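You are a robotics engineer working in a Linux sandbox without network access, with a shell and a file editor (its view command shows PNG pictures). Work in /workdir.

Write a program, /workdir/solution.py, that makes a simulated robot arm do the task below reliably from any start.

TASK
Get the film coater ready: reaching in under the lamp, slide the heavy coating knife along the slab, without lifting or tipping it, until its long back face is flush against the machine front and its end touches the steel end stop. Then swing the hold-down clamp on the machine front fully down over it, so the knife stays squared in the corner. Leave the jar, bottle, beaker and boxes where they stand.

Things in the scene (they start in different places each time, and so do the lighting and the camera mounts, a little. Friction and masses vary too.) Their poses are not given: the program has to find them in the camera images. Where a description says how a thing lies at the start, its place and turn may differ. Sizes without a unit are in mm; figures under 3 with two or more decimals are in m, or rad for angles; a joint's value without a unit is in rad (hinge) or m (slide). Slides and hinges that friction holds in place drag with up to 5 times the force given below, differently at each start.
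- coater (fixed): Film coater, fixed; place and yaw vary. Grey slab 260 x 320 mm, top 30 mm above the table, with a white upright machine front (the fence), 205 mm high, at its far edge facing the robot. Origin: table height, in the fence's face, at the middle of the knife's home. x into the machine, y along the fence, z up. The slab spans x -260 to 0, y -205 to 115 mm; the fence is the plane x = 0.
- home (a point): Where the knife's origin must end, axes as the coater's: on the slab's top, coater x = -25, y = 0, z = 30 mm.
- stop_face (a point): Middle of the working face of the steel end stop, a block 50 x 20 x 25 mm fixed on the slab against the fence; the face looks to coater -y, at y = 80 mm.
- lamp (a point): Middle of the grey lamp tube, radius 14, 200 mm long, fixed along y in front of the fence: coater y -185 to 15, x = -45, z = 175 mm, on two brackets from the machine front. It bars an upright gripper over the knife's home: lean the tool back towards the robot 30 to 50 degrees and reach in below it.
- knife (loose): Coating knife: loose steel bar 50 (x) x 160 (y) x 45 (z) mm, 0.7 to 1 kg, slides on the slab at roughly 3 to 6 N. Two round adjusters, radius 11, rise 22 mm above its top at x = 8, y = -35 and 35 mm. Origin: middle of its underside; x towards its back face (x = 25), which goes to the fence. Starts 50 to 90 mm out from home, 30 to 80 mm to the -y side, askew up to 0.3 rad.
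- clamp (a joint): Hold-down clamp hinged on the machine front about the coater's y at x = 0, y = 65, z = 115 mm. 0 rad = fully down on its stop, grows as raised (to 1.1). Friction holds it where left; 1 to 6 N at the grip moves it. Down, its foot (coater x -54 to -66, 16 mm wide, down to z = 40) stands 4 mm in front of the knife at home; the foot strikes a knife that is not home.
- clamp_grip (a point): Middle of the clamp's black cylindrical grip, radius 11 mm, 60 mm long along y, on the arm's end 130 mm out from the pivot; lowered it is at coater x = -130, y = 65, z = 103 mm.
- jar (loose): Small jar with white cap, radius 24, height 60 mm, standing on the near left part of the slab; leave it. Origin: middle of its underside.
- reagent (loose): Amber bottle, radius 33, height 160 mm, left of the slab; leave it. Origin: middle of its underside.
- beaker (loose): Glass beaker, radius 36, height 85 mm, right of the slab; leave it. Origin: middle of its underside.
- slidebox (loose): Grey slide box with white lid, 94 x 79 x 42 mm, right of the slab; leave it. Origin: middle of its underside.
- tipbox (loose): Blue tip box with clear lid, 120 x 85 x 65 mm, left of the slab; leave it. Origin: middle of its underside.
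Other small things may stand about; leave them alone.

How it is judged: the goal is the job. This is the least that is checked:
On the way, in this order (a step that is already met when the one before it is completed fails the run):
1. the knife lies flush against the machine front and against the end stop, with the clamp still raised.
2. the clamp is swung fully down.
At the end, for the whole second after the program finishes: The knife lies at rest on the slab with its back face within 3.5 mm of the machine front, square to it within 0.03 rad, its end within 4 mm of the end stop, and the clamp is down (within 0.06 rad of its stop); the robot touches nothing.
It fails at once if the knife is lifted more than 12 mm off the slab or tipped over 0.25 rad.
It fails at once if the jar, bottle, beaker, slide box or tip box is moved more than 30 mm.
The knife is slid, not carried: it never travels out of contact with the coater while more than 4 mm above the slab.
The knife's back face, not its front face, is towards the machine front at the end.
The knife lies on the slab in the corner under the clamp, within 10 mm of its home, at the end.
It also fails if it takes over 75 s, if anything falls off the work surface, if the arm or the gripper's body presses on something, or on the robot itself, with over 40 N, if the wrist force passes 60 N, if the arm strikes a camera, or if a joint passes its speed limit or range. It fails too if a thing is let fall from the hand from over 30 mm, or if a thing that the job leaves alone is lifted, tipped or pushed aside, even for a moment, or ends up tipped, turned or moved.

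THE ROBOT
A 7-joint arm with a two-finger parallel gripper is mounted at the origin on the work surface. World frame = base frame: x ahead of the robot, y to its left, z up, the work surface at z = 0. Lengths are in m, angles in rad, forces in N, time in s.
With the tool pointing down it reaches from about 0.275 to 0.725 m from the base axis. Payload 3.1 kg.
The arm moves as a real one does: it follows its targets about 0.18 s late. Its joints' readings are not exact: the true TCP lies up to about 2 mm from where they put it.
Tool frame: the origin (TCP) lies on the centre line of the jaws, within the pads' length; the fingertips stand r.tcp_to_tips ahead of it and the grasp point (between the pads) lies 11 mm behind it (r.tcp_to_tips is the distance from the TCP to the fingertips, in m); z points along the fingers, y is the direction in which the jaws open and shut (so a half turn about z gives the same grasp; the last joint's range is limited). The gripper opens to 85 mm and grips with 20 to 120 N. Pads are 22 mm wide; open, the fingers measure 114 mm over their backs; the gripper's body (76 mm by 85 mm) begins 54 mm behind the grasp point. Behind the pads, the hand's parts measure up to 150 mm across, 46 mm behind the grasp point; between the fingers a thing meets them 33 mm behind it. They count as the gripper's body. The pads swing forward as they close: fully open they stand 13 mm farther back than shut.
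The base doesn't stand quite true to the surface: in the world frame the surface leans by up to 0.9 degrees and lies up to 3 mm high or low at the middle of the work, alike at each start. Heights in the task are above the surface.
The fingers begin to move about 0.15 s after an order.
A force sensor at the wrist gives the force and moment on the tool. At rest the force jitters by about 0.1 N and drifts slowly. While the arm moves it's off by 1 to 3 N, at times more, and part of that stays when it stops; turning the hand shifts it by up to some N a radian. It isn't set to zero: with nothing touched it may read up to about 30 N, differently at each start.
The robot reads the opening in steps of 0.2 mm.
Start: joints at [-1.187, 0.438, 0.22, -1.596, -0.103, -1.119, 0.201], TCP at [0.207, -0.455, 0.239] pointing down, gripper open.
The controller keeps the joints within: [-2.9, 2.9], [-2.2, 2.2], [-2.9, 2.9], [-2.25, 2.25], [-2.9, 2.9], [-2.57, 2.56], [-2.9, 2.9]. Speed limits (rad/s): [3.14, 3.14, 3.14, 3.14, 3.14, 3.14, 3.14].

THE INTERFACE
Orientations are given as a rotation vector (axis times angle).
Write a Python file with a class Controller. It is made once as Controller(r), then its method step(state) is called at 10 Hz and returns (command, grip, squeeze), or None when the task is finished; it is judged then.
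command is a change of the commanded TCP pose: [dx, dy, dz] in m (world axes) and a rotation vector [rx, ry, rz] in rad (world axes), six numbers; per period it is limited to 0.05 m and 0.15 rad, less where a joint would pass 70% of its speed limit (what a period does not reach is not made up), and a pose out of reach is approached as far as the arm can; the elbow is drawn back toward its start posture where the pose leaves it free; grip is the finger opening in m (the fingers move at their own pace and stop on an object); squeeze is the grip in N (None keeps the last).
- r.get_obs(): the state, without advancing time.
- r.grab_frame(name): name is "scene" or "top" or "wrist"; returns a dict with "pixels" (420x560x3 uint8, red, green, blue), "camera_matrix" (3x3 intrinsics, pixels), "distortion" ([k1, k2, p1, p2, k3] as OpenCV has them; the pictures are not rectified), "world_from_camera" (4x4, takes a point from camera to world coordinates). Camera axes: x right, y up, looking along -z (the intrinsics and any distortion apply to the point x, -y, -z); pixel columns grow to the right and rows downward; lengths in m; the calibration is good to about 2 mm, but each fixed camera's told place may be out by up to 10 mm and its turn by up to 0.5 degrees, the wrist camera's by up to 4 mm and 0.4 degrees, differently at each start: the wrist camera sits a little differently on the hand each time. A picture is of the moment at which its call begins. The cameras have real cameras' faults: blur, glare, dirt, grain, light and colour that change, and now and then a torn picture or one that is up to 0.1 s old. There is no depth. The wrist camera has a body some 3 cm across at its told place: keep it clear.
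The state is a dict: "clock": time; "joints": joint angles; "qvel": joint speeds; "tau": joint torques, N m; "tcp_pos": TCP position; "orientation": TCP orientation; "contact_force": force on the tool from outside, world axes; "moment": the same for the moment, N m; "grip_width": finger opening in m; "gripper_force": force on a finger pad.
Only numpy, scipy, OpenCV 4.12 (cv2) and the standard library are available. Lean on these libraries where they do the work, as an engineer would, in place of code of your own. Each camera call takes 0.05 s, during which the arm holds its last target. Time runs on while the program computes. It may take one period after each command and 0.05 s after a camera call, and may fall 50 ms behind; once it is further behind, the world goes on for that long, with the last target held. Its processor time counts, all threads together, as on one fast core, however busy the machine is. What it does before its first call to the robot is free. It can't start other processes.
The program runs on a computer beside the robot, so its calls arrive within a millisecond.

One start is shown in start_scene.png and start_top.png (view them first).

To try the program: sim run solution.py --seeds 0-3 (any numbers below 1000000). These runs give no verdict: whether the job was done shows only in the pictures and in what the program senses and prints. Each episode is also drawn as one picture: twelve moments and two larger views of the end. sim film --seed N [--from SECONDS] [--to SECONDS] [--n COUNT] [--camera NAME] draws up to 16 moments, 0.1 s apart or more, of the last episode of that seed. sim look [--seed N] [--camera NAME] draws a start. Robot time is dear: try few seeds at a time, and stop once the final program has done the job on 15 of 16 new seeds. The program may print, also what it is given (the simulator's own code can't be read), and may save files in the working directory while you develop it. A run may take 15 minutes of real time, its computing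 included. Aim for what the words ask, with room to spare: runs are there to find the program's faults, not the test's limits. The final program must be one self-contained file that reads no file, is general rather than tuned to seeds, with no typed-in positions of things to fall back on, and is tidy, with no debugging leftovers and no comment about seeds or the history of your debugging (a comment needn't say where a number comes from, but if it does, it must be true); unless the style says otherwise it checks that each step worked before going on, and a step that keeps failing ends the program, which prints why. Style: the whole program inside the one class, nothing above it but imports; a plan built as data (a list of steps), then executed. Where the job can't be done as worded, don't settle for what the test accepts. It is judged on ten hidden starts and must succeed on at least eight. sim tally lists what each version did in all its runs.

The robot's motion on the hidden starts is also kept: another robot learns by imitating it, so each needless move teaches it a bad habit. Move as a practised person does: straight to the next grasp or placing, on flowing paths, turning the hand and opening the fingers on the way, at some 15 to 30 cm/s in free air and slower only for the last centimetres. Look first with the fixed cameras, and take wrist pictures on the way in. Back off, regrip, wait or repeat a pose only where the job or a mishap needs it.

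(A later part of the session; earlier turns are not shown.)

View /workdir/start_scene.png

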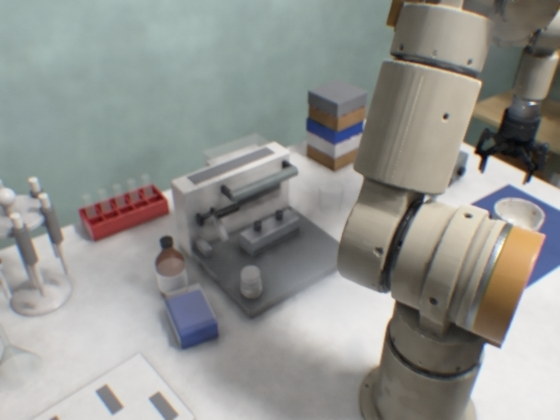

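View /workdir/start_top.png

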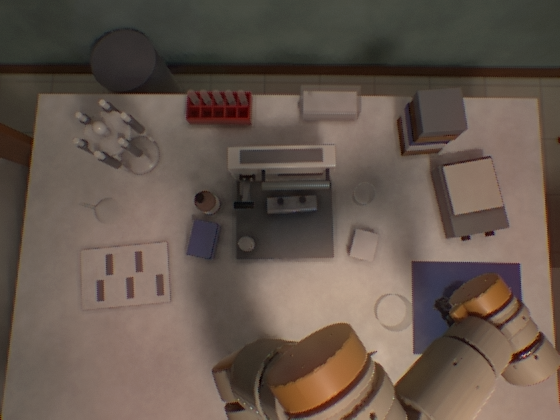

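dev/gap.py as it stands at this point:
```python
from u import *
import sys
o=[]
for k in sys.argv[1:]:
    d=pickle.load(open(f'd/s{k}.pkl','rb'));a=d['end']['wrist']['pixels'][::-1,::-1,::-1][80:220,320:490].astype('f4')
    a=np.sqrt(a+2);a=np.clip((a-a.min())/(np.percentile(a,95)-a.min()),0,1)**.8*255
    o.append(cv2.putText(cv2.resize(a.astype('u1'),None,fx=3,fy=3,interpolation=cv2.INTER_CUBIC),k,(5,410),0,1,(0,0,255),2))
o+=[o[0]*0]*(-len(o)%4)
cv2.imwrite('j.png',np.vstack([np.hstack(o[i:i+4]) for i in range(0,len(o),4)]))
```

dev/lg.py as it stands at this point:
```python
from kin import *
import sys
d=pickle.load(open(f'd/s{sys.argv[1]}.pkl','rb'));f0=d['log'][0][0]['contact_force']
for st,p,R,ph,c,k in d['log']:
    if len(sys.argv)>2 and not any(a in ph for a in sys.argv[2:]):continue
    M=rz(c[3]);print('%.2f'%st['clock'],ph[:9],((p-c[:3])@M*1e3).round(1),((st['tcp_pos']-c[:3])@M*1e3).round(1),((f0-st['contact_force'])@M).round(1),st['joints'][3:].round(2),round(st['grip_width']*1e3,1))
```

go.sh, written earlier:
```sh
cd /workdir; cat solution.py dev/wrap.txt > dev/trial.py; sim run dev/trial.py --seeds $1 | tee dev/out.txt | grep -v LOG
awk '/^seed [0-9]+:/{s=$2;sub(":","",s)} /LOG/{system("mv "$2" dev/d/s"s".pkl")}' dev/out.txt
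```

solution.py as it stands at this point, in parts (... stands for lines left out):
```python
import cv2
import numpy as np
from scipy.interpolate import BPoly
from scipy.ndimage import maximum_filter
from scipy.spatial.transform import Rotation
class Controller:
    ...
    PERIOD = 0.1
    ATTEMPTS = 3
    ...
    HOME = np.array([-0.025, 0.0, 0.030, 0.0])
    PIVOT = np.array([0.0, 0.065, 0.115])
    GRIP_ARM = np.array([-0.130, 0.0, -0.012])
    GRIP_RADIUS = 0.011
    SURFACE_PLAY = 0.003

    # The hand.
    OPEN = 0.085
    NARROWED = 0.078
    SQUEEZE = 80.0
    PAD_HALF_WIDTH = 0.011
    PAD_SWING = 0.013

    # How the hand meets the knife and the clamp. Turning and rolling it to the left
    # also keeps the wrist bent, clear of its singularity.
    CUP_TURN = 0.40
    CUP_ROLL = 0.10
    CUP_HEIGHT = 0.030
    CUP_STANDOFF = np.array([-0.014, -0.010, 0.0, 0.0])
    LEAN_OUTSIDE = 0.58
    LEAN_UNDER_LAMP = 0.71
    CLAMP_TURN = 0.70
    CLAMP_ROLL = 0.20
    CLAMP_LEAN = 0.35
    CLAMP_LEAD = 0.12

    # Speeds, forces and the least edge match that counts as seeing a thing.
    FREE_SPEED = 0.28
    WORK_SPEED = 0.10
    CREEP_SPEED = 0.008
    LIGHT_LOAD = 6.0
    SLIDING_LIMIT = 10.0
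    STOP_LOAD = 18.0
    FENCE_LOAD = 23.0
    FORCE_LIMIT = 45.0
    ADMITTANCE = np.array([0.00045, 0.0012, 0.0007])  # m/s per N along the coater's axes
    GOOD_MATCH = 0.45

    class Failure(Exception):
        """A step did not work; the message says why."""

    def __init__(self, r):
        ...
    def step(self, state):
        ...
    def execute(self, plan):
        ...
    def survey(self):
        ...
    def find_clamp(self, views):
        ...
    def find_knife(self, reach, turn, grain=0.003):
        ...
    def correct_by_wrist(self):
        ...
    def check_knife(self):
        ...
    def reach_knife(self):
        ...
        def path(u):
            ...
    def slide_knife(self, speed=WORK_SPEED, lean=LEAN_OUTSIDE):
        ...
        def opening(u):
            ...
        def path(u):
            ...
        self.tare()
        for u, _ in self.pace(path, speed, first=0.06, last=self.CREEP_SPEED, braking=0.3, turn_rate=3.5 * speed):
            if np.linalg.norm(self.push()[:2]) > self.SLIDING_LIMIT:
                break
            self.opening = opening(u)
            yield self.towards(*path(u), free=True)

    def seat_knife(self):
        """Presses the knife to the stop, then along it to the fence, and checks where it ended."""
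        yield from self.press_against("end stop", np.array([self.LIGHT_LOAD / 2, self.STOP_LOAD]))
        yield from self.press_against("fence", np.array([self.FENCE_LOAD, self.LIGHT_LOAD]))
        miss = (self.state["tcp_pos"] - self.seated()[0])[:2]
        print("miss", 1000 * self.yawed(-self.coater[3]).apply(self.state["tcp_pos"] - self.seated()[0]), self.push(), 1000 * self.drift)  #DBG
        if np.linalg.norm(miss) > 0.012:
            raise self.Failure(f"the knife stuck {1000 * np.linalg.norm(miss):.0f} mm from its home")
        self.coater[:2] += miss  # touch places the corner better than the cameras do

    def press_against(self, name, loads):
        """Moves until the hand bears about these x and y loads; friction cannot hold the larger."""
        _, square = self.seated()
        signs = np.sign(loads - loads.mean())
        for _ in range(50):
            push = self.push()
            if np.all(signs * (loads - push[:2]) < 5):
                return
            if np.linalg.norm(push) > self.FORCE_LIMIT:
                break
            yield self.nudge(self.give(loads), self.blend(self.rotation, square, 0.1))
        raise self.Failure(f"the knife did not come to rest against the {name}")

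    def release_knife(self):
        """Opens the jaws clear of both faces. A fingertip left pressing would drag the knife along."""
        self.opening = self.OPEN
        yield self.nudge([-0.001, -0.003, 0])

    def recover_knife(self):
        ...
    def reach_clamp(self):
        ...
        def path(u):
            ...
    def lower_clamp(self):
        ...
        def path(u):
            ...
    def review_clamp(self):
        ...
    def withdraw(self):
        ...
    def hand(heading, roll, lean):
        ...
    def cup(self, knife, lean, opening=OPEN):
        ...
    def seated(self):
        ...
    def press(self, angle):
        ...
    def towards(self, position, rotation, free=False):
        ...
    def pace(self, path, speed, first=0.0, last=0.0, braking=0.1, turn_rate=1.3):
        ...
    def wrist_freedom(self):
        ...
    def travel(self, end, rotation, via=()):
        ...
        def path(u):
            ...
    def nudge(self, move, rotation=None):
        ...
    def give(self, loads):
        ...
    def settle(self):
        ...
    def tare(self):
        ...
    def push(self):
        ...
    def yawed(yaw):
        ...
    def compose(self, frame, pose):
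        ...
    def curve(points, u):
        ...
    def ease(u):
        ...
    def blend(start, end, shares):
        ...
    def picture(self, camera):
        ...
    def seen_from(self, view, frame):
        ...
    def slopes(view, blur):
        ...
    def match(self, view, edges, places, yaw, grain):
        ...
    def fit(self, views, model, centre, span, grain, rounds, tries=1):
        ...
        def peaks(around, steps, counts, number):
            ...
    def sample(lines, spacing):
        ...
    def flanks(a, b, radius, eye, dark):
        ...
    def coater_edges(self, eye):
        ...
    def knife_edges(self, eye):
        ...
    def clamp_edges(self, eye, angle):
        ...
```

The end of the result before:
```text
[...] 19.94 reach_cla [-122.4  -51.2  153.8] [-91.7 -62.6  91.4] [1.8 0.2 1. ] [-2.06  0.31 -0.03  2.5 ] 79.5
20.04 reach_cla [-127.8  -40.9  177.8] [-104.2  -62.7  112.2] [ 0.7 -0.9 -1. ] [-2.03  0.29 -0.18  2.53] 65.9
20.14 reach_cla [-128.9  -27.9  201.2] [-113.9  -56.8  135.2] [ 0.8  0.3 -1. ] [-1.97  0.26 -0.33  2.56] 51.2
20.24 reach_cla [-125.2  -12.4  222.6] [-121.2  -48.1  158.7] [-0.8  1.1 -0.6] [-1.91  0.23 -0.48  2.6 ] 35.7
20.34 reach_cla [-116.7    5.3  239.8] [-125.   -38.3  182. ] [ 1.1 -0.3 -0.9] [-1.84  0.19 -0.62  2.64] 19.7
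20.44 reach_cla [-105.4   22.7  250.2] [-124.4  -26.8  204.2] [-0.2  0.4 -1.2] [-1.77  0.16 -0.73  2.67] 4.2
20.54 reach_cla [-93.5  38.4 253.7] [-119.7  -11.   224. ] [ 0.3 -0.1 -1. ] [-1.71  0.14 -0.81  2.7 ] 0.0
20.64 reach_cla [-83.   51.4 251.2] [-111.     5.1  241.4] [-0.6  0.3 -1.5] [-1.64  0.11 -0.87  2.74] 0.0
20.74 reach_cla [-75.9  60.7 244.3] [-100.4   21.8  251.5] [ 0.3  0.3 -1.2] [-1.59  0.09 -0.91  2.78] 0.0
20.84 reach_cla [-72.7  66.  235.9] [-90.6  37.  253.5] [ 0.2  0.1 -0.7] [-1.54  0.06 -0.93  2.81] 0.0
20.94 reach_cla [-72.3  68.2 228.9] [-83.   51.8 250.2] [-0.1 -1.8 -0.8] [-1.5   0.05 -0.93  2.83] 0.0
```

```bash
cd /workdir && cp solution.py dev/v6.py && python - <<'E'
s=open('solution.py').read()
a=s.index('    def seat_knife');b=s.index('        miss = (')
s=s[:a]+'''    def seat_knife(self):
        """Presses the knife flush, slides it along to the stop, and shifts the load back to the fence.

        The fence comes first because a knife that meets the stop askew binds on it.
        """
        for name, axis, load, side_load in (("fence", 0, 13, 2), ("end stop", 1, 14, 8), ("fence", 0, 9, 3)):
            yield from self.press_against(name, axis, load, side_load)
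'''+s[b:]
a=s.index('    def press_against');b=s.index('    def release_knife')
s=s[:a]+'''    def press_against(self, name, axis, load, side_load):
        """Moves along a coater axis until it meets `load`, bearing sideways with about `side_load`."""
        _, square = self.seated()
        for _ in range(50):
            push = self.push()
            if push[axis] > load and push[1 - axis] < side_load + self.LOAD_MARGIN:
                return
            if np.linalg.norm(push) > self.FORCE_LIMIT:
                break
            # The arm's springiness couples the two loads, so the side load is eased first.
            excess = max(push[1 - axis] - side_load, 0)
            loads = np.roll([load + self.LOAD_MARGIN - 0.5 * excess, side_load], axis)
            yield self.nudge(self.give(loads), self.blend(self.rotation, square, 0.1))
        raise self.Failure(f"the knife did not come to rest against the {name}")

'''+s[b:]
s=s.replace('''    LIGHT_LOAD = 6.0
    SLIDING_LIMIT = 10.0
    STOP_LOAD = 18.0
    FENCE_LOAD = 23.0
''','''    SLIDING_LIMIT = 10.0
    LOAD_MARGIN = 6.0
''').replace('self.LIGHT_LOAD','self.LOAD_MARGIN').replace('[0.00045, 0.0012, 0.0007]','[0.00055, 0.0013, 0.0007]')
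open('solution.py','w').write(s)
E
cd dev; export OMP_NUM_THREADS=1; python push2d.py;  sh go.sh 11-14 | grep -v -E 'sight|coater|drawn|^    clamp|^    knife'; python gap.py 11 12 13 14; python lg.py 14 seat rel;python lg.py 14 reach_cl | head -4; python lg.py 12 seat rel;python lg.py 12 reach_cl | head -4
```

View /workdir/dev/j.png

```text
bad 0 of 600 | x y yaw ms mp ok gapx gapy yaw peak T
[]
[[ 0.    0.21  0.   26.31  6.  ]
 [ 0.    0.51  0.   29.24  6.9 ]
 [ 0.    0.78  0.   37.84  7.7 ]]
seed 11: ran (17.84 s, 0.14 s of it while the program computed)
  peaks (forces smoothed over 0.04 s; joint_speed as a share of its limit): {'wrist_N': 36.77, 'joint_speed': 0.59}
  printed:
    miss [-2.7365 -5.3273 -2.0303] [10.8486  6.7968 -0.777 ] [ 1.0952 -0.18    2.4046]
    check [ 0. -2.  0.  0.] 0.41886103
    stop -0.002170575130615554 -0.04966133432143766 5.890657690364698 [  0.9215   2.1969 -13.931 ]
    The knife is in its corner and the clamp is down.
seed 12: ran (19.48 s, 0.18 s of it while the program computed)
  peaks (forces smoothed over 0.04 s; joint_speed as a share of its limit): {'wrist_N': 30.87, 'joint_speed': 0.61}
  printed:
    miss [ 3.9102 -0.7508 -2.4344] [ 9.1878  6.1629 -9.6605] [ 0.61   -0.1731  1.9909]
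    check [-2. -1.  0.  0.] 0.51665384
    stop -0.0018335968943929137 -0.025150154530226076 2.700534261651139 [ -3.316    2.4766 -11.391 ]
    The knife is in its corner and the clamp is down.
seed 13: ran (18.45 s, 0.25 s of it while the program computed)
  peaks (forces smoothed over 0.04 s; joint_speed as a share of its limit): {'wrist_N': 24.05, 'joint_speed': 0.43}
  printed:
    miss [-0.0119 -4.26   -0.2098] [10.7566  5.4051 -6.6163] [ 0.3756 -0.49    1.5935]
    check [ 0. -5.  0.  0.] 0.3493578
    stop -0.0026616944858381397 -0.04966133432143766 5.931334359638831 [ -0.618    5.7195 -13.2709]
    The knife is in its corner and the clamp is down.
seed 14: ran (22.02 s, 0.27 s of it while the program computed)
  peaks (forces smoothed over 0.04 s; joint_speed as a share of its limit): {'wrist_N': 47.77, 'joint_speed': 0.38}
  printed:
    Attempt 1 to slide the knife home failed: the knife did not come to rest against the end stop.
    miss [-0.0207 -5.895   1.1531] [ 9.8902 -1.3735  5.9087] [ 0.5071 -3.9397  2.129 ]
    check [ 1. -1.  0.  0.] 0.32593304
    stop -0.0023051469043688655 -0.03127794947802897 5.9951929984079335 [  6.2696   2.7284 -18.7624]
    The knife is in its corner and the clamp is down.
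4 run
4.89 seat_knif [-46.3 -55.6  50.3] [-50.4 -56.9  49.8] [4.8 0.6 1. ] [-1.83  0.85 -0.26  1.5 ] 78.2
4.99 seat_knif [-45.6 -55.5  50. ] [-48.7 -55.9  50.1] [5.  1.2 1.5] [-1.83  0.85 -0.26  1.51] 78.0
5.09 seat_knif [-44.7 -55.3  49.7] [-47.  -55.   50.6] [3.8 0.5 1.4] [-1.83  0.84 -0.26  1.51] 78.0
5.19 seat_knif [-44.1 -55.1  49.6] [-46.1 -54.7  50.4] [ 6.7  0.6 -2.1] [-1.83  0.84 -0.26  1.52] 78.0
5.29 seat_knif [-43.5 -55.   49.5] [-45.4 -54.4  50.1] [ 7.3  0.6 -3.5] [-1.83  0.83 -0.25  1.52] 78.0
5.39 seat_knif [-42.8 -54.8  49.5] [-44.7 -54.1  49.9] [ 7.5  0.6 -3.5] [-1.83  0.83 -0.25  1.53] 78.0
5.49 seat_knif [-42.3 -54.6  49.5] [-44.1 -53.9  49.8] [ 8.4  0.4 -3.9] [-1.83  0.83 -0.25  1.53] 78.0
5.59 seat_knif [-41.7 -54.4  49.4] [-43.5 -53.7  49.7] [ 8.3  0.5 -3.4] [-1.83  0.82 -0.25  1.54] 78.0
5.69 seat_knif [-41.1 -54.3  49.3] [-43.  -53.5  49.6] [ 8.5  0.5 -3.3] [-1.83  0.82 -0.25  1.54] 78.0
5.79 seat_knif [-40.6 -54.1  49.3] [-42.5 -53.4  49.5] [ 9.4  0.5 -3.8] [-1.82  0.81 -0.25  1.54] 78.0
5.89 seat_knif [-40.1 -53.9  49.2] [-42.  -53.2  49.4] [ 9.5  0.5 -3.8] [-1.82  0.81 -0.25  1.55] 78.0
5.99 seat_knif [-39.7 -53.8  49.2] [-41.6 -53.   49.3] [10.9  0.9 -4.9] [-1.82  0.81 -0.25  1.55] 78.0
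6.09 seat_knif [-40.  -51.9  49.4] [-41.4 -53.   49.1] [13.6  2.  -8.2] [-1.82  0.8  -0.25  1.56] 78.0
6.19 seat_knif [-40.5 -50.2  49.6] [-41.2 -52.9  49.1] [16.8  2.6 -9.9] [-1.82  0.8  -0.25  1.56] 78.0
6.29 seat_knif [-41.4 -49.3  49.8] [-41.  -52.9  49.1] [ 24.4   4.6 -12.4] [-1.83  0.8  -0.24  1.56] 78.0
6.39 seat_knif [-42.7 -49.5  50.4] [-40.8 -52.7  48.9] [ 31.5   9.8 -20.2] [-1.83  0.8  -0.24  1.57] 78.0
10.12 seat_knif [-46.  -55.5  50.5] [-44.  -52.2  50.5] [ 0.  -0.1  0. ] [-1.86  0.77 -0.22  1.58] 79.2
10.22 seat_knif [-45.  -55.3  50.5] [-43.8 -51.9  50.7] [-0.4  0.  -0.2] [-1.86  0.76 -0.22  1.58] 78.0
10.32 seat_knif [-43.9 -55.1  50.3] [-45.  -52.6  50. ] [ 0.2 -0.4  0.4] [-1.86  0.76 -0.21  1.59] 78.0
10.42 seat_knif [-42.9 -54.9  50.2] [-45.  -53.2  49.9] [0.1 0.1 0.1] [-1.86  0.76 -0.21  1.59] 78.0
10.52 seat_knif [-41.8 -54.7  50.2] [-45.2 -53.6  49.8] [ 0.1  0.1 -0. ] [-1.86  0.75 -0.21  1.6 ] 78.0
10.62 seat_knif [-40.8 -54.5  50. ] [-45.3 -53.9  49.6] [ 0.4 -0.1  0.1] [-1.86  0.75 -0.21  1.6 ] 78.0
10.72 seat_knif [-39.8 -54.3  49.9] [-43.8 -55.4  50.2] [-0.  -0.2  0.3] [-1.86  0.75 -0.21  1.61] 78.0
10.82 seat_knif [-38.8 -54.2  49.8] [-42.  -55.7  50.5] [2.  1.2 0.5] [-1.85  0.74 -0.21  1.61] 78.0
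10.92 seat_knif [-38.6 -54.9  50. ] [-41.2 -55.4  50.1] [11.7  6.8 -7.9] [-1.85  0.74 -0.21  1.61] 78.0
11.02 seat_knif [-38.8 -55.9  50.5] [-40.8 -55.4  49.8] [ 18.6   9.3 -14.3] [-1.85  0.73 -0.21  1.62] 78.0
11.12 seat_knif [-39.1 -56.8  51.1] [-40.7 -55.4  49.8] [ 21.5   8.2 -16.7] [-1.85  0.73 -0.22  1.62] 78.0
11.22 seat_knif [-39.8 -56.   51.8] [-40.7 -55.5  49.7] [ 21.9   6.7 -17.5] [-1.85  0.72 -0.22  1.63] 78.0
11.32 seat_knif [-40.6 -55.   52.5] [-40.7 -55.6  49.7] [ 21.2   5.6 -18.1] [-1.85  0.72 -0.22  1.63] 78.0
11.42 seat_knif [-41.3 -54.   53.3] [-40.7 -55.6  49.6] [ 21.    5.1 -18.3] [-1.85  0.72 -0.22  1.63] 78.0
11.52 seat_knif [-42.  -53.5  54. ] [-40.7 -55.5  49.7] [ 22.4   8.3 -18.3] [-1.85  0.72 -0.22  1.63] 78.0
11.62 seat_knif [-42.4 -52.7  54.2] [-41.  -54.8  49.6] [14.5 10.7 -9.1] [-1.85  0.72 -0.21  1.63] 78.0
11.72 seat_knif [-42.5 -51.7  54.1] [-41.2 -54.7  50. ] [10.3 10.6 -2.3] [-1.85  0.72 -0.21  1.64] 78.0
11.82 seat_knif [-42.4 -49.9  53.7] [-41.4 -52.5  50.5] [5.3 5.3 1.9] [-1.86  0.72 -0.21  1.64] 78.0
11.92 seat_knif [-42.2 -48.2  53.4] [-41.5 -51.6  50.7] [5.3 6.4 2.1] [-1.86  0.72 -0.2   1.64] 78.0
12.02 seat_knif [-42.2 -46.9  53.1] [-41.4 -51.5  50.6] [7.2 9.6 0. ] [-1.86  0.72 -0.2   1.64] 78.0
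12.12 seat_knif [-42.2 -46.1  53.1] [-41.3 -51.3  50.5] [ 9.7 12.5 -3.7] [-1.87  0.72 -0.19  1.64] 78.0
12.22 seat_knif [-42.4 -47.7  53.2] [-41.2 -51.1  50.3] [11.8 15.1 -7. ] [-1.87  0.72 -0.19  1.64] 78.0
12.32 seat_knif [-42.7 -49.6  53.5] [-41.2 -51.   50.3] [13.4 17.2 -9.1] [-1.87  0.72 -0.18  1.64] 78.0
12.42 seat_knif [-42.9 -51.3  53.7] [-41.2 -51.1  50.3] [12.3 15.8 -7.4] [-1.87  0.71 -0.18  1.65] 78.0
12.52 seat_knif [-42.9 -52.5  53.7] [-41.3 -51.2  50.4] [ 9.9 11.3 -5.1] [-1.87  0.71 -0.18  1.65] 78.0
12.62 seat_knif [-42.6 -53.   53.7] [-41.4 -51.4  50.4] [ 7.7  6.6 -3.1] [-1.87  0.71 -0.18  1.65] 78.0
12.72 seat_knif [-42.  -53.2  53.6] [-41.5 -51.5  50.5] [ 4.1  4.2 -0.6] [-1.87  0.7  -0.19  1.65] 78.0
12.82 seat_knif [-41.3 -53.3  53.4] [-41.6 -51.5  50.6] [2.2 3.2 0.1] [-1.87  0.7  -0.19  1.66] 78.0
12.92 seat_knif [-40.6 -53.5  53.2] [-41.8 -51.4  50.7] [0.2 3.8 1.5] [-1.87  0.7  -0.19  1.66] 78.0
13.02 seat_knif [-39.8 -53.6  52.9] [-42.2 -51.4  50.9] [-0.1  3.6  3.3] [-1.87  0.69 -0.19  1.66] 78.0
13.12 seat_knif [-39.  -53.6  52.5] [-41.9 -51.4  51.4] [0.7 2.6 4.4] [-1.87  0.69 -0.19  1.67] 78.0
13.22 seat_knif [-38.4 -53.4  51.9] [-41.5 -51.5  51.6] [4.1 1.  5.8] [-1.87  0.69 -0.2   1.67] 78.0
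13.32 seat_knif [-38.  -53.1  51.2] [-41.3 -51.5  51.7] [ 8.1 -0.3  6.4] [-1.87  0.68 -0.2   1.67] 78.0
13.42 release_k [-38.9 -50.2  51.2] [-41.1 -45.7  51.8] [10.  -1.8  6.6] [-1.87  0.68 -0.2   1.67] 78.0
13.52 reach_cla [-43.6 -54.8  52.3] [-41.  -45.8  51.8] [10.4 -2.9  6. ] [-1.87  0.68 -0.2   1.68] 78.0
13.62 reach_cla [-53.5 -61.2  56.9] [-39.4 -47.2  52.5] [1.9 0.8 2.7] [-1.87  0.68 -0.2   1.68] 83.6
13.72 reach_cla [-68.5 -66.5  67.4] [-39.6 -49.6  53.2] [-0.8 -0.2  0.4] [-1.86  0.67 -0.2   1.68] 85.1
13.82 reach_cla [-86.4 -68.5  84.7] [-44.4 -54.8  55.9] [-1.6  0.2  0.8] [-1.87  0.67 -0.22  1.68] 85.1
6.48 seat_knif [-46.2 -55.5  50.6] [-51.5 -58.4  46.8] [ 2.3 -0.1 -2.2] [-1.7   1.8  -0.48  1.1 ] 78.2
6.58 seat_knif [-45.2 -55.3  50.4] [-49.7 -58.6  47.4] [1.4 0.1 1.5] [-1.69  1.78 -0.47  1.1 ] 78.0
6.68 seat_knif [-44.2 -55.1  50.1] [-47.7 -58.6  48.7] [1.6 0.2 0.9] [-1.69  1.77 -0.47  1.11] 78.0
6.78 seat_knif [-43.2 -54.9  49.9] [-46.2 -58.3  49.5] [ 1.8 -0.2  1.2] [-1.69  1.77 -0.46  1.11] 78.0
6.88 seat_knif [-42.3 -54.6  49.6] [-45.3 -57.9  49.5] [ 2.6 -0.4  1.7] [-1.69  1.76 -0.45  1.11] 78.0
6.98 seat_knif [-41.5 -54.3  49.3] [-44.3 -57.5  49.4] [ 3.8 -0.8  1. ] [-1.69  1.76 -0.44  1.11] 78.0
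7.08 seat_knif [-40.7 -54.   49.1] [-43.4 -57.2  49.3] [ 5.8 -1.  -0.3] [-1.69  1.75 -0.44  1.12] 78.0
7.18 seat_knif [-40.1 -53.7  48.9] [-42.6 -56.7  49.1] [ 7.6 -0.8 -1.9] [-1.69  1.75 -0.43  1.12] 78.0
7.28 seat_knif [-39.5 -53.4  48.8] [-41.7 -56.4  49. ] [ 8.2 -0.8 -2.8] [-1.69  1.74 -0.43  1.12] 78.0
7.38 seat_knif [-38.9 -53.1  48.8] [-41.  -56.1  48.8] [ 7.9 -0.3 -3.4] [-1.68  1.74 -0.42  1.12] 78.0
7.48 seat_knif [-38.2 -52.9  48.7] [-40.3 -55.8  48.7] [ 7.9 -0.2 -3.3] [-1.68  1.74 -0.42  1.12] 78.0
7.58 seat_knif [-37.6 -52.7  48.7] [-39.7 -55.6  48.6] [ 8.3 -0.1 -3.6] [-1.68  1.73 -0.41  1.12] 78.0
7.68 seat_knif [-37.  -52.5  48.6] [-39.1 -55.4  48.5] [ 8.2  0.2 -3.1] [-1.68  1.73 -0.41  1.12] 78.0
7.78 seat_knif [-36.4 -52.3  48.5] [-38.6 -55.2  48.4] [ 8.4 -0.  -3.3] [-1.68  1.73 -0.4   1.12] 78.0
7.88 seat_knif [-35.9 -52.   48.5] [-38.  -55.   48.3] [ 9.1 -0.3 -3.8] [-1.68  1.72 -0.4   1.12] 78.0
7.98 seat_knif [-35.3 -51.8  48.4] [-37.4 -54.8  48.2] [ 9.3 -0.1 -3.7] [-1.68  1.72 -0.39  1.13] 78.0
8.08 seat_knif [-35.  -51.7  48.5] [-37.1 -54.7  48.1] [13.1  0.9 -6.7] [-1.68  1.72 -0.39  1.13] 78.0
8.18 seat_knif [-35.4 -50.   48.7] [-37.  -54.6  48. ] [ 16.3   2.2 -10.1] [-1.68  1.71 -0.39  1.13] 78.0
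8.28 seat_knif [-36.  -48.5  49. ] [-36.8 -54.6  47.9] [ 18.9   2.7 -11.6] [-1.68  1.71 -0.38  1.13] 78.0
8.38 seat_knif [-36.9 -47.7  49.3] [-36.7 -54.5  47.9] [ 24.7   5.4 -12.9] [-1.68  1.71 -0.38  1.13] 78.0
8.48 seat_knif [-38.  -47.4  49.4] [-36.6 -54.5  48. ] [ 28.5   7.2 -11.8] [-1.68  1.71 -0.37  1.13] 78.0
8.58 seat_knif [-38.8 -46.8  49.2] [-36.7 -54.5  48.1] [22.3  7.9 -6.8] [-1.69  1.71 -0.37  1.12] 78.0
8.68 seat_knif [-39.1 -45.2  48.7] [-37.  -53.6  48.4] [14.   4.5  1.1] [-1.69  1.72 -0.37  1.12] 78.0
8.78 seat_knif [-39.2 -43.1  48.2] [-37.1 -52.3  48.7] [9.8 2.9 2.9] [-1.69  1.73 -0.37  1.11] 78.0
8.88 seat_knif [-39.2 -41.   47.7] [-37.1 -52.   48.8] [8.7 3.1 2.9] [-1.69  1.73 -0.37  1.1 ] 78.0
8.98 seat_knif [-39.4 -39.   47.2] [-37.  -51.8  48.8] [10.9  2.7  1.9] [-1.69  1.74 -0.37  1.1 ] 78.0
9.08 seat_knif [-39.7 -37.3  46.7] [-37.  -51.7  48.7] [13.4  4.3  1. ] [-1.69  1.75 -0.37  1.09] 78.0
9.18 seat_knif [-40.  -35.7  46.1] [-36.9 -49.6  48.8] [13.7  4.6  2.3] [-1.69  1.75 -0.37  1.09] 78.0
9.28 seat_knif [-40.3 -34.1  45.5] [-36.9 -46.5  49.1] [14.6  4.   3.6] [-1.7   1.76 -0.37  1.08] 78.0
9.38 seat_knif [-40.7 -33.2  44.8] [-36.9 -46.3  49.1] [16.1  8.7  3.3] [-1.7   1.77 -0.36  1.08] 78.0
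9.48 seat_knif [-41.3 -32.9  44.4] [-36.8 -46.3  48.9] [18.9 11.8 -2.7] [-1.7   1.78 -0.36  1.07] 78.0
9.58 seat_knif [-41.9 -32.8  44.3] [-36.8 -46.2  48.4] [19.5 13.5 -5.8] [-1.7   1.79 -0.36  1.07] 78.0
9.68 seat_knif [-42.6 -33.   44.4] [-36.8 -46.2  48.1] [ 20.8  14.3 -10. ] [-1.7   1.79 -0.37  1.07] 78.0
9.78 seat_knif [-43.2 -32.9  44.5] [-36.9 -46.2  48.2] [18.1 14.5 -8.7] [-1.7   1.8  -0.37  1.06] 78.0
9.88 seat_knif [-43.4 -34.4  44.5] [-37.  -46.2  48.3] [13.6 13.7 -5.7] [-1.7   1.8  -0.37  1.06] 78.0
9.98 seat_knif [-43.4 -35.7  44.4] [-37.2 -46.2  48.4] [10.1 12.7 -3.5] [-1.7   1.81 -0.37  1.06] 78.0
10.08 seat_knif [-43.1 -36.7  44.2] [-37.3 -46.3  48.6] [ 6.6 10.3  0.1] [-1.7   1.81 -0.38  1.06] 78.0
10.18 seat_knif [-42.6 -37.4  43.9] [-37.4 -46.4  48.7] [3.9 7.8 1.8] [-1.7   1.81 -0.38  1.06] 78.0
10.28 seat_knif [-42.  -37.8  43.5] [-37.5 -46.4  48.6] [2.5 6.3 1.8] [-1.69  1.81 -0.38  1.06] 78.0
10.38 seat_knif [-41.4 -38.3  43.5] [-37.5 -46.4  48.5] [ 1.7  6.1 -1.1] [-1.69  1.81 -0.39  1.06] 78.0
10.48 seat_knif [-40.7 -38.8  43.6] [-37.5 -46.4  48.3] [ 1.6  6.3 -4.5] [-1.69  1.81 -0.39  1.06] 78.0
10.58 seat_knif [-40.3 -39.3  43.9] [-37.3 -46.4  48.2] [ 5.7  6.8 -7.8] [-1.69  1.8  -0.39  1.06] 78.0
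10.68 seat_knif [-40.  -39.8  44.3] [-37.2 -46.4  48.2] [ 8.4  6.4 -9.4] [-1.69  1.8  -0.39  1.07] 78.0
10.78 release_k [-45.  -42.1  44.3] [-41.1 -45.7  48.2] [ 9.5  5.8 -9.5] [-1.69  1.79 -0.39  1.07] 78.0
10.88 reach_cla [-49.7 -46.7  45.5] [-41.1 -45.8  48.2] [ 8.9  5.2 -9.2] [-1.69  1.79 -0.39  1.08] 78.0
10.98 reach_cla [-59.7 -53.2  50.2] [-40.9 -45.   48.2] [-0.4 -0.6 -0.4] [-1.69  1.79 -0.39  1.08] 83.6
11.08 reach_cla [-74.8 -58.7  61.3] [-42.  -45.4  48.8] [-2.  -0.8 -1.2] [-1.69  1.79 -0.4   1.07] 85.1
11.18 reach_cla [-87.9 -60.7  74.3] [-53.7 -51.5  46.2] [-0.1  0.9  2.2] [-1.71  1.76 -0.4   1.1 ] 85.1
```

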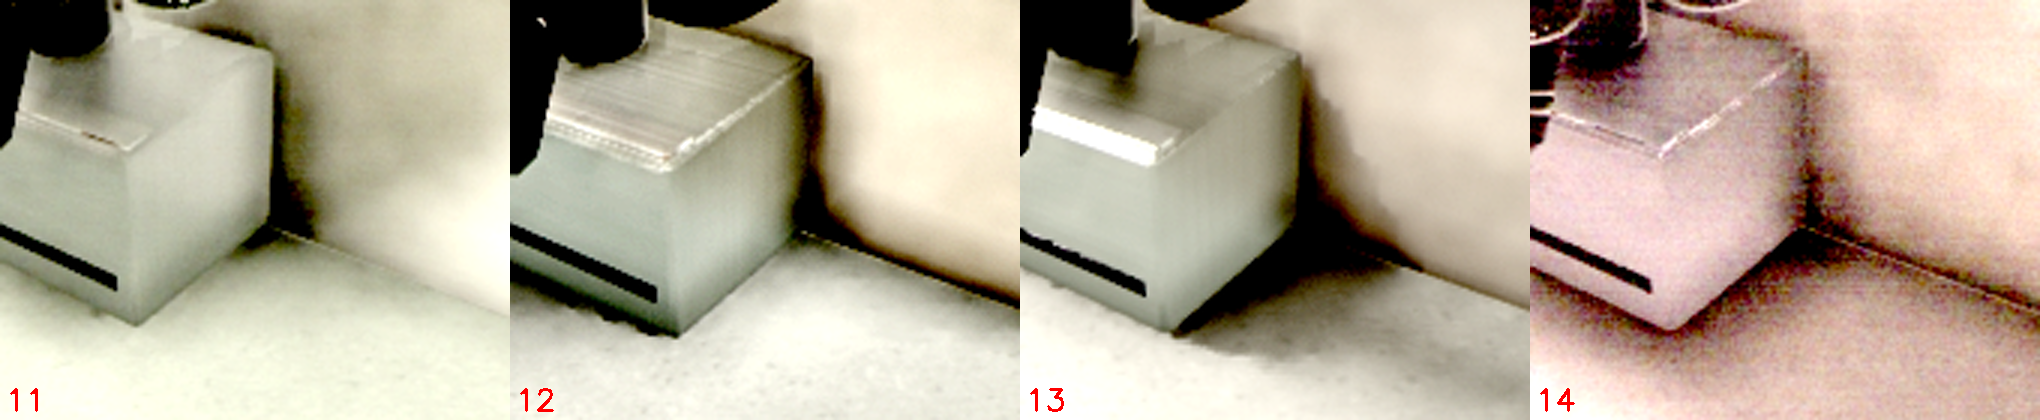

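```bash
cd /workdir && cp solution.py dev/v7.py && python - <<'E'
s=open('solution.py').read()
s=s.replace('(("fence", 0, 13, 2), ("end stop", 1, 14, 8), ("fence", 0, 9, 3))','(("fence", 0, 12, 2), ("end stop", 1, 14, 14), ("fence", 0, 9, 3))')
s=s.replace('''            # The arm's springiness couples the two loads, so the side load is eased first.
            excess = max(push[1 - axis] - side_load, 0)
            loads = np.roll([load + self.LOAD_MARGIN - 0.5 * excess, side_load], axis)
''','''            self.opening = min(self.opening + 0.0001 * np.clip(push[0] - 12, 0, 8), self.NARROWED + 0.003)
            loads = np.roll([load + self.LOAD_MARGIN, side_load], axis)
''').replace('NARROWED = 0.078','NARROWED = 0.076')
open('solution.py','w').write(s)
E
cd dev; export OMP_NUM_THREADS=1; python push2d.py;  sh go.sh 14-15 | grep -v -E 'sight|coater|drawn|^    clamp|^    knife'; python lg.py 14 seat rel;python lg.py 14 reach_cl | head -4; python lg.py 15 seat rel;python lg.py 15 reach_cl | head -4
```

```text
bad 7 of 600 | x y yaw ms mp ok gapx gapy yaw peak T
[[-50.3  -71.66   0.11   0.47   0.54   2.     0.     0.61   0.    24.29  13.4 ]
 [-89.77 -31.6    0.28   0.43   0.95   2.     0.     0.58   0.    27.11  12.5 ]
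 [-51.08 -64.22   0.23   0.39   0.9    1.     2.72   1.86   0.02  28.98   4.4 ]
 [-54.58 -79.25   0.27   0.51   0.53   1.     0.     3.84   0.    24.19   4.9 ]
 [-77.19 -73.62   0.14   0.53   0.87   1.     0.     2.95   0.    22.26   5.4 ]
 [-58.36 -54.36   0.3    0.52   0.8    1.     7.06   3.07   0.04  28.85   3.9 ]
 [-52.77 -74.73  -0.2    0.4    0.89   2.     0.     0.44   0.    29.73  13.1 ]]
[[ 0.    0.49  0.   27.76  5.7 ]
 [ 0.    0.71  0.   31.07  6.7 ]
 [ 7.06  3.84  0.04 34.97 13.4 ]]
seed 14: ran (16.39 s, 0.19 s of it while the program computed)
  peaks (forces smoothed over 0.04 s; joint_speed as a share of its limit): {'wrist_N': 34.69, 'joint_speed': 0.38}
  printed:
    miss [ 0.0937 -5.8402 -2.343 ] [12.5258  4.1129 -3.6316] [ 0.0256 -3.2719  1.6321]
    check [1. 0. 0. 0.] 0.29773733
    The scene camera does not show the seated knife; going by touch alone.
    stop -0.002101138416040399 -0.043533539373634765 7.520775220897061 [  6.9491   1.8839 -17.9715]
    The knife is in its corner and the clamp is down.
seed 15: ran (18.32 s, 0.22 s of it while the program computed)
  peaks (forces smoothed over 0.04 s; joint_speed as a share of its limit): {'wrist_N': 32.41, 'joint_speed': 0.55}
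  printed:
    miss [ 0.5819  1.1352 -0.5002] [10.5918  2.2052  4.7757] [ 0.8869 -2.7567  1.7604]
    check [ 0. -3.  0.  0.] 0.5177815
    stop -0.001972449631348114 -0.05578912926924056 6.800837677541426 [  6.8138   6.4175 -19.8557]
    The knife is in its corner and the clamp is down.
2 run
4.89 seat_knif [-47.  -56.7  50.8] [-51.  -57.8  50.2] [4.  1.  1.1] [-1.83  0.84 -0.26  1.5 ] 76.3
4.99 seat_knif [-46.4 -56.6  50.4] [-49.6 -56.9  50.4] [5.6 1.2 1.2] [-1.83  0.84 -0.26  1.5 ] 76.0
5.09 seat_knif [-45.6 -56.5  50.1] [-48.  -56.1  50.9] [3.9 0.5 1.4] [-1.83  0.84 -0.26  1.51] 76.0
5.19 seat_knif [-45.  -56.3  50. ] [-47.1 -55.7  50.7] [ 6.6  0.6 -1.7] [-1.83  0.84 -0.26  1.51] 76.0
5.29 seat_knif [-44.4 -56.1  49.9] [-46.4 -55.4  50.4] [ 7.8  0.4 -3.7] [-1.83  0.83 -0.26  1.52] 76.0
5.39 seat_knif [-43.9 -55.9  49.9] [-45.8 -55.2  50.2] [ 7.7  0.6 -3.8] [-1.83  0.83 -0.26  1.52] 76.0
5.49 seat_knif [-43.4 -55.8  49.9] [-45.2 -54.9  50.1] [ 8.3  0.4 -4. ] [-1.83  0.83 -0.25  1.53] 76.0
5.59 seat_knif [-42.8 -55.6  49.8] [-44.7 -54.8  50. ] [ 8.2  0.4 -3.4] [-1.83  0.82 -0.25  1.53] 76.0
5.69 seat_knif [-42.4 -55.4  49.8] [-44.3 -54.6  49.9] [ 9.2  0.7 -4. ] [-1.83  0.82 -0.25  1.54] 76.0
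5.79 seat_knif [-41.9 -55.3  49.7] [-43.8 -54.4  49.8] [ 8.9  0.5 -3.5] [-1.83  0.82 -0.25  1.54] 76.0
5.89 seat_knif [-41.4 -55.1  49.6] [-43.3 -54.3  49.7] [ 8.5  0.5 -3.1] [-1.83  0.81 -0.25  1.55] 76.0
5.99 seat_knif [-40.9 -54.9  49.6] [-42.9 -54.1  49.6] [ 9.1  0.7 -3.4] [-1.83  0.81 -0.25  1.55] 76.0
6.09 seat_knif [-40.5 -54.8  49.5] [-42.5 -54.   49.6] [10.1  1.  -4.7] [-1.83  0.8  -0.25  1.55] 76.0
6.19 seat_knif [-40.4 -52.5  49.7] [-42.3 -53.9  49.4] [12.7  1.6 -7.6] [-1.83  0.8  -0.25  1.56] 76.0
6.29 seat_knif [-40.5 -50.2  49.9] [-42.1 -53.8  49.4] [16.2  2.3 -9.5] [-1.83  0.8  -0.25  1.56] 76.0
6.39 seat_knif [-41.1 -48.2  50.1] [-41.8 -53.7  49.3] [ 24.2   4.6 -12.8] [-1.83  0.8  -0.24  1.56] 76.0
6.49 seat_knif [-41.9 -46.7  50.5] [-41.4 -53.5  49.1] [ 28.7   8.5 -16.3] [-1.83  0.79 -0.24  1.57] 76.5
6.59 seat_knif [-42.6 -45.8  51.2] [-41.1 -53.   48.8] [ 25.3  12.5 -18.7] [-1.83  0.79 -0.23  1.57] 77.2
6.69 seat_knif [-43.  -45.3  51.9] [-40.8 -51.7  48.6] [ 22.4  16.  -18.6] [-1.84  0.79 -0.22  1.57] 78.2
6.79 seat_knif [-43.  -47.   51.8] [-40.8 -50.7  48.1] [14.4 16.  -5. ] [-1.84  0.79 -0.22  1.57] 79.0
6.89 seat_knif [-42.8 -49.   51.3] [-40.9 -50.4  48.3] [11.1 18.5  1.7] [-1.84  0.79 -0.21  1.57] 79.0
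6.99 seat_knif [-42.6 -51.   50.8] [-41.  -50.4  48.4] [10.  18.1  3.6] [-1.85  0.79 -0.21  1.57] 79.0
7.09 seat_knif [-42.2 -52.5  50.2] [-41.  -50.5  48.5] [ 7.9 13.9  3.9] [-1.85  0.79 -0.21  1.58] 79.0
7.19 seat_knif [-41.7 -53.3  49.6] [-41.1 -50.7  48.5] [5.7 9.3 4.2] [-1.85  0.78 -0.21  1.58] 79.0
7.29 seat_knif [-41.1 -53.8  49.1] [-41.2 -50.8  48.6] [3.5 6.5 4.6] [-1.85  0.78 -0.21  1.58] 79.0
7.39 seat_knif [-40.5 -53.9  48.5] [-41.1 -50.9  48.7] [5.2 4.1 5.8] [-1.85  0.77 -0.21  1.59] 79.0
7.49 seat_knif [-40.2 -54.   47.9] [-40.9 -51.   48.5] [7.9 3.4 3.3] [-1.84  0.77 -0.22  1.59] 79.0
7.59 release_k [-41.3 -51.2  47.9] [-40.7 -45.2  48.1] [12.3  3.9 -3.4] [-1.84  0.76 -0.22  1.59] 79.0
7.69 reach_cla [-46.  -55.8  49.1] [-40.5 -45.2  47.8] [15.1  4.  -8.3] [-1.84  0.76 -0.22  1.6 ] 79.0
7.79 reach_cla [-55.9 -62.2  53.8] [-39.5 -46.2  47.9] [ 0.2 -0.1  0.4] [-1.84  0.75 -0.22  1.6 ] 84.1
7.89 reach_cla [-71.  -67.6  64.5] [-40.5 -48.7  48.6] [-0.8 -0.5 -0.3] [-1.84  0.75 -0.22  1.6 ] 85.1
7.99 reach_cla [-89.  -69.4  82.1] [-47.  -53.7  50.3] [-1.7 -0.7  0.7] [-1.84  0.74 -0.24  1.61] 85.1
6.22 seat_knif [-46.8 -56.7  50.9] [-49.1 -58.   51.3] [ 1.   1.3 -0.4] [-1.8   1.58 -0.32  1.02] 76.0
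6.32 seat_knif [-45.9 -56.6  50.9] [-48.4 -57.4  51.3] [ 1.4  1.3 -0.7] [-1.8   1.58 -0.32  1.03] 76.0
6.42 seat_knif [-45.  -56.5  50.8] [-47.7 -57.   51.2] [ 1.8  1.3 -1.5] [-1.79  1.57 -0.33  1.04] 76.0
6.52 seat_knif [-44.1 -56.4  50.8] [-46.7 -56.7  51.2] [ 1.8  0.8 -1.9] [-1.79  1.57 -0.33  1.04] 76.0
6.62 seat_knif [-43.1 -56.2  50.8] [-45.8 -56.4  51.2] [ 1.9  0.6 -2.7] [-1.79  1.57 -0.33  1.05] 76.0
6.72 seat_knif [-42.2 -56.1  50.9] [-44.8 -56.3  51.1] [ 2.3  0.8 -3.3] [-1.78  1.56 -0.33  1.06] 76.0
6.82 seat_knif [-41.4 -55.9  50.9] [-43.9 -56.1  51.1] [ 2.3  0.6 -3.1] [-1.78  1.56 -0.33  1.06] 76.0
6.92 seat_knif [-40.4 -55.7  51. ] [-43.1 -55.9  51.2] [ 2.1  0.8 -2.9] [-1.78  1.55 -0.33  1.07] 76.0
7.02 seat_knif [-39.5 -55.6  51. ] [-42.2 -55.7  51.2] [ 2.   0.8 -2.3] [-1.77  1.55 -0.33  1.08] 76.0
7.12 seat_knif [-38.8 -55.6  51. ] [-41.6 -55.4  51.2] [ 4.6  2.1 -3.5] [-1.77  1.54 -0.33  1.08] 76.0
7.22 seat_knif [-38.3 -55.8  51.2] [-41.4 -55.4  51.1] [10.3  4.  -7.4] [-1.77  1.54 -0.33  1.09] 76.0
7.32 seat_knif [-38.3 -53.9  51.5] [-41.3 -55.3  50.9] [14.1  4.8 -9.8] [-1.77  1.53 -0.33  1.1 ] 76.0
7.42 seat_knif [-38.4 -51.9  51.8] [-41.2 -55.4  50.9] [ 16.5   4.4 -11.2] [-1.77  1.53 -0.33  1.1 ] 76.0
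7.52 seat_knif [-38.6 -50.   52.2] [-41.1 -55.3  50.7] [ 17.2   5.6 -13.6] [-1.77  1.53 -0.32  1.1 ] 76.3
7.62 seat_knif [-38.7 -48.4  52.9] [-41.  -55.2  50.5] [ 16.3   7.4 -15.6] [-1.77  1.53 -0.32  1.1 ] 76.5
7.72 seat_knif [-38.6 -46.7  53.3] [-40.8 -54.9  50.2] [ 14.2   7.1 -12.1] [-1.77  1.53 -0.32  1.1 ] 77.0
7.82 seat_knif [-38.6 -44.9  53.6] [-40.6 -53.   50.1] [ 14.4   6.3 -10.4] [-1.77  1.53 -0.32  1.1 ] 77.5
7.92 seat_knif [-38.7 -43.1  53.9] [-40.5 -51.1  50. ] [ 14.9   6.5 -10.4] [-1.77  1.53 -0.31  1.1 ] 77.5
8.02 seat_knif [-38.8 -41.4  54.2] [-40.4 -49.6  50. ] [ 16.5   6.6 -10.4] [-1.77  1.54 -0.31  1.1 ] 77.7
8.12 seat_knif [-38.7 -39.5  54.4] [-40.4 -47.6  49.9] [13.6  5.6 -8.7] [-1.77  1.54 -0.31  1.1 ] 78.0
8.22 seat_knif [-38.5 -37.5  54.4] [-40.4 -45.5  49.9] [10.8  4.5 -5.3] [-1.77  1.55 -0.31  1.1 ] 78.5
8.32 seat_knif [-38.4 -36.4  54.5] [-40.3 -45.2  49.9] [13.5 11.  -6.8] [-1.77  1.55 -0.31  1.09] 78.5
8.42 seat_knif [-38.4 -37.9  54.5] [-40.3 -43.9  49.7] [14.8 15.  -6. ] [-1.77  1.56 -0.3   1.09] 78.5
8.52 seat_knif [-38.4 -39.7  54.5] [-40.3 -43.6  49.6] [14.9 16.9 -7. ] [-1.77  1.56 -0.3   1.09] 78.7
8.62 seat_knif [-38.1 -41.1  54.5] [-40.3 -43.7  49.6] [10.7 13.8 -4.5] [-1.77  1.56 -0.3   1.09] 78.7
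8.72 seat_knif [-37.7 -42.   54.4] [-40.5 -43.8  49.5] [ 7.4  9.5 -2.3] [-1.77  1.56 -0.3   1.09] 79.0
8.82 seat_knif [-37.  -42.5  54.2] [-40.7 -43.8  49.6] [4.4 6.7 0.4] [-1.77  1.56 -0.3   1.1 ] 79.0
8.92 seat_knif [-36.4 -42.6  53.8] [-40.8 -43.8  49.7] [3.8 4.3 2.5] [-1.77  1.56 -0.31  1.1 ] 79.0
9.02 seat_knif [-35.9 -42.6  53.3] [-40.6 -43.9  49.8] [5.8 2.9 3.8] [-1.76  1.55 -0.31  1.1 ] 79.0
9.12 seat_knif [-35.5 -42.6  52.7] [-40.4 -44.   49.9] [8.1 2.3 4.5] [-1.76  1.55 -0.31  1.11] 79.0
9.22 release_k [-37.  -46.7  52.7] [-40.7 -45.2  49.9] [11.1  2.2  4.9] [-1.76  1.54 -0.31  1.11] 79.0
9.32 reach_cla [-41.7 -51.2  53.8] [-40.6 -45.2  49.9] [13.1  1.9  4.6] [-1.76  1.54 -0.31  1.11] 79.0
9.42 reach_cla [-51.5 -57.7  58.4] [-39.2 -44.9  50.9] [1.5 0.6 1.6] [-1.76  1.54 -0.31  1.11] 84.1
9.52 reach_cla [-62.3 -62.   65.7] [-39.4 -44.   51.9] [-1.1 -1.1 -0.2] [-1.76  1.54 -0.32  1.11] 85.1
9.62 reach_cla [-73.3 -64.4  75. ] [-45.9 -51.2  53.3] [0.6 0.5 0.6] [-1.77  1.51 -0.33  1.13] 85.1
```

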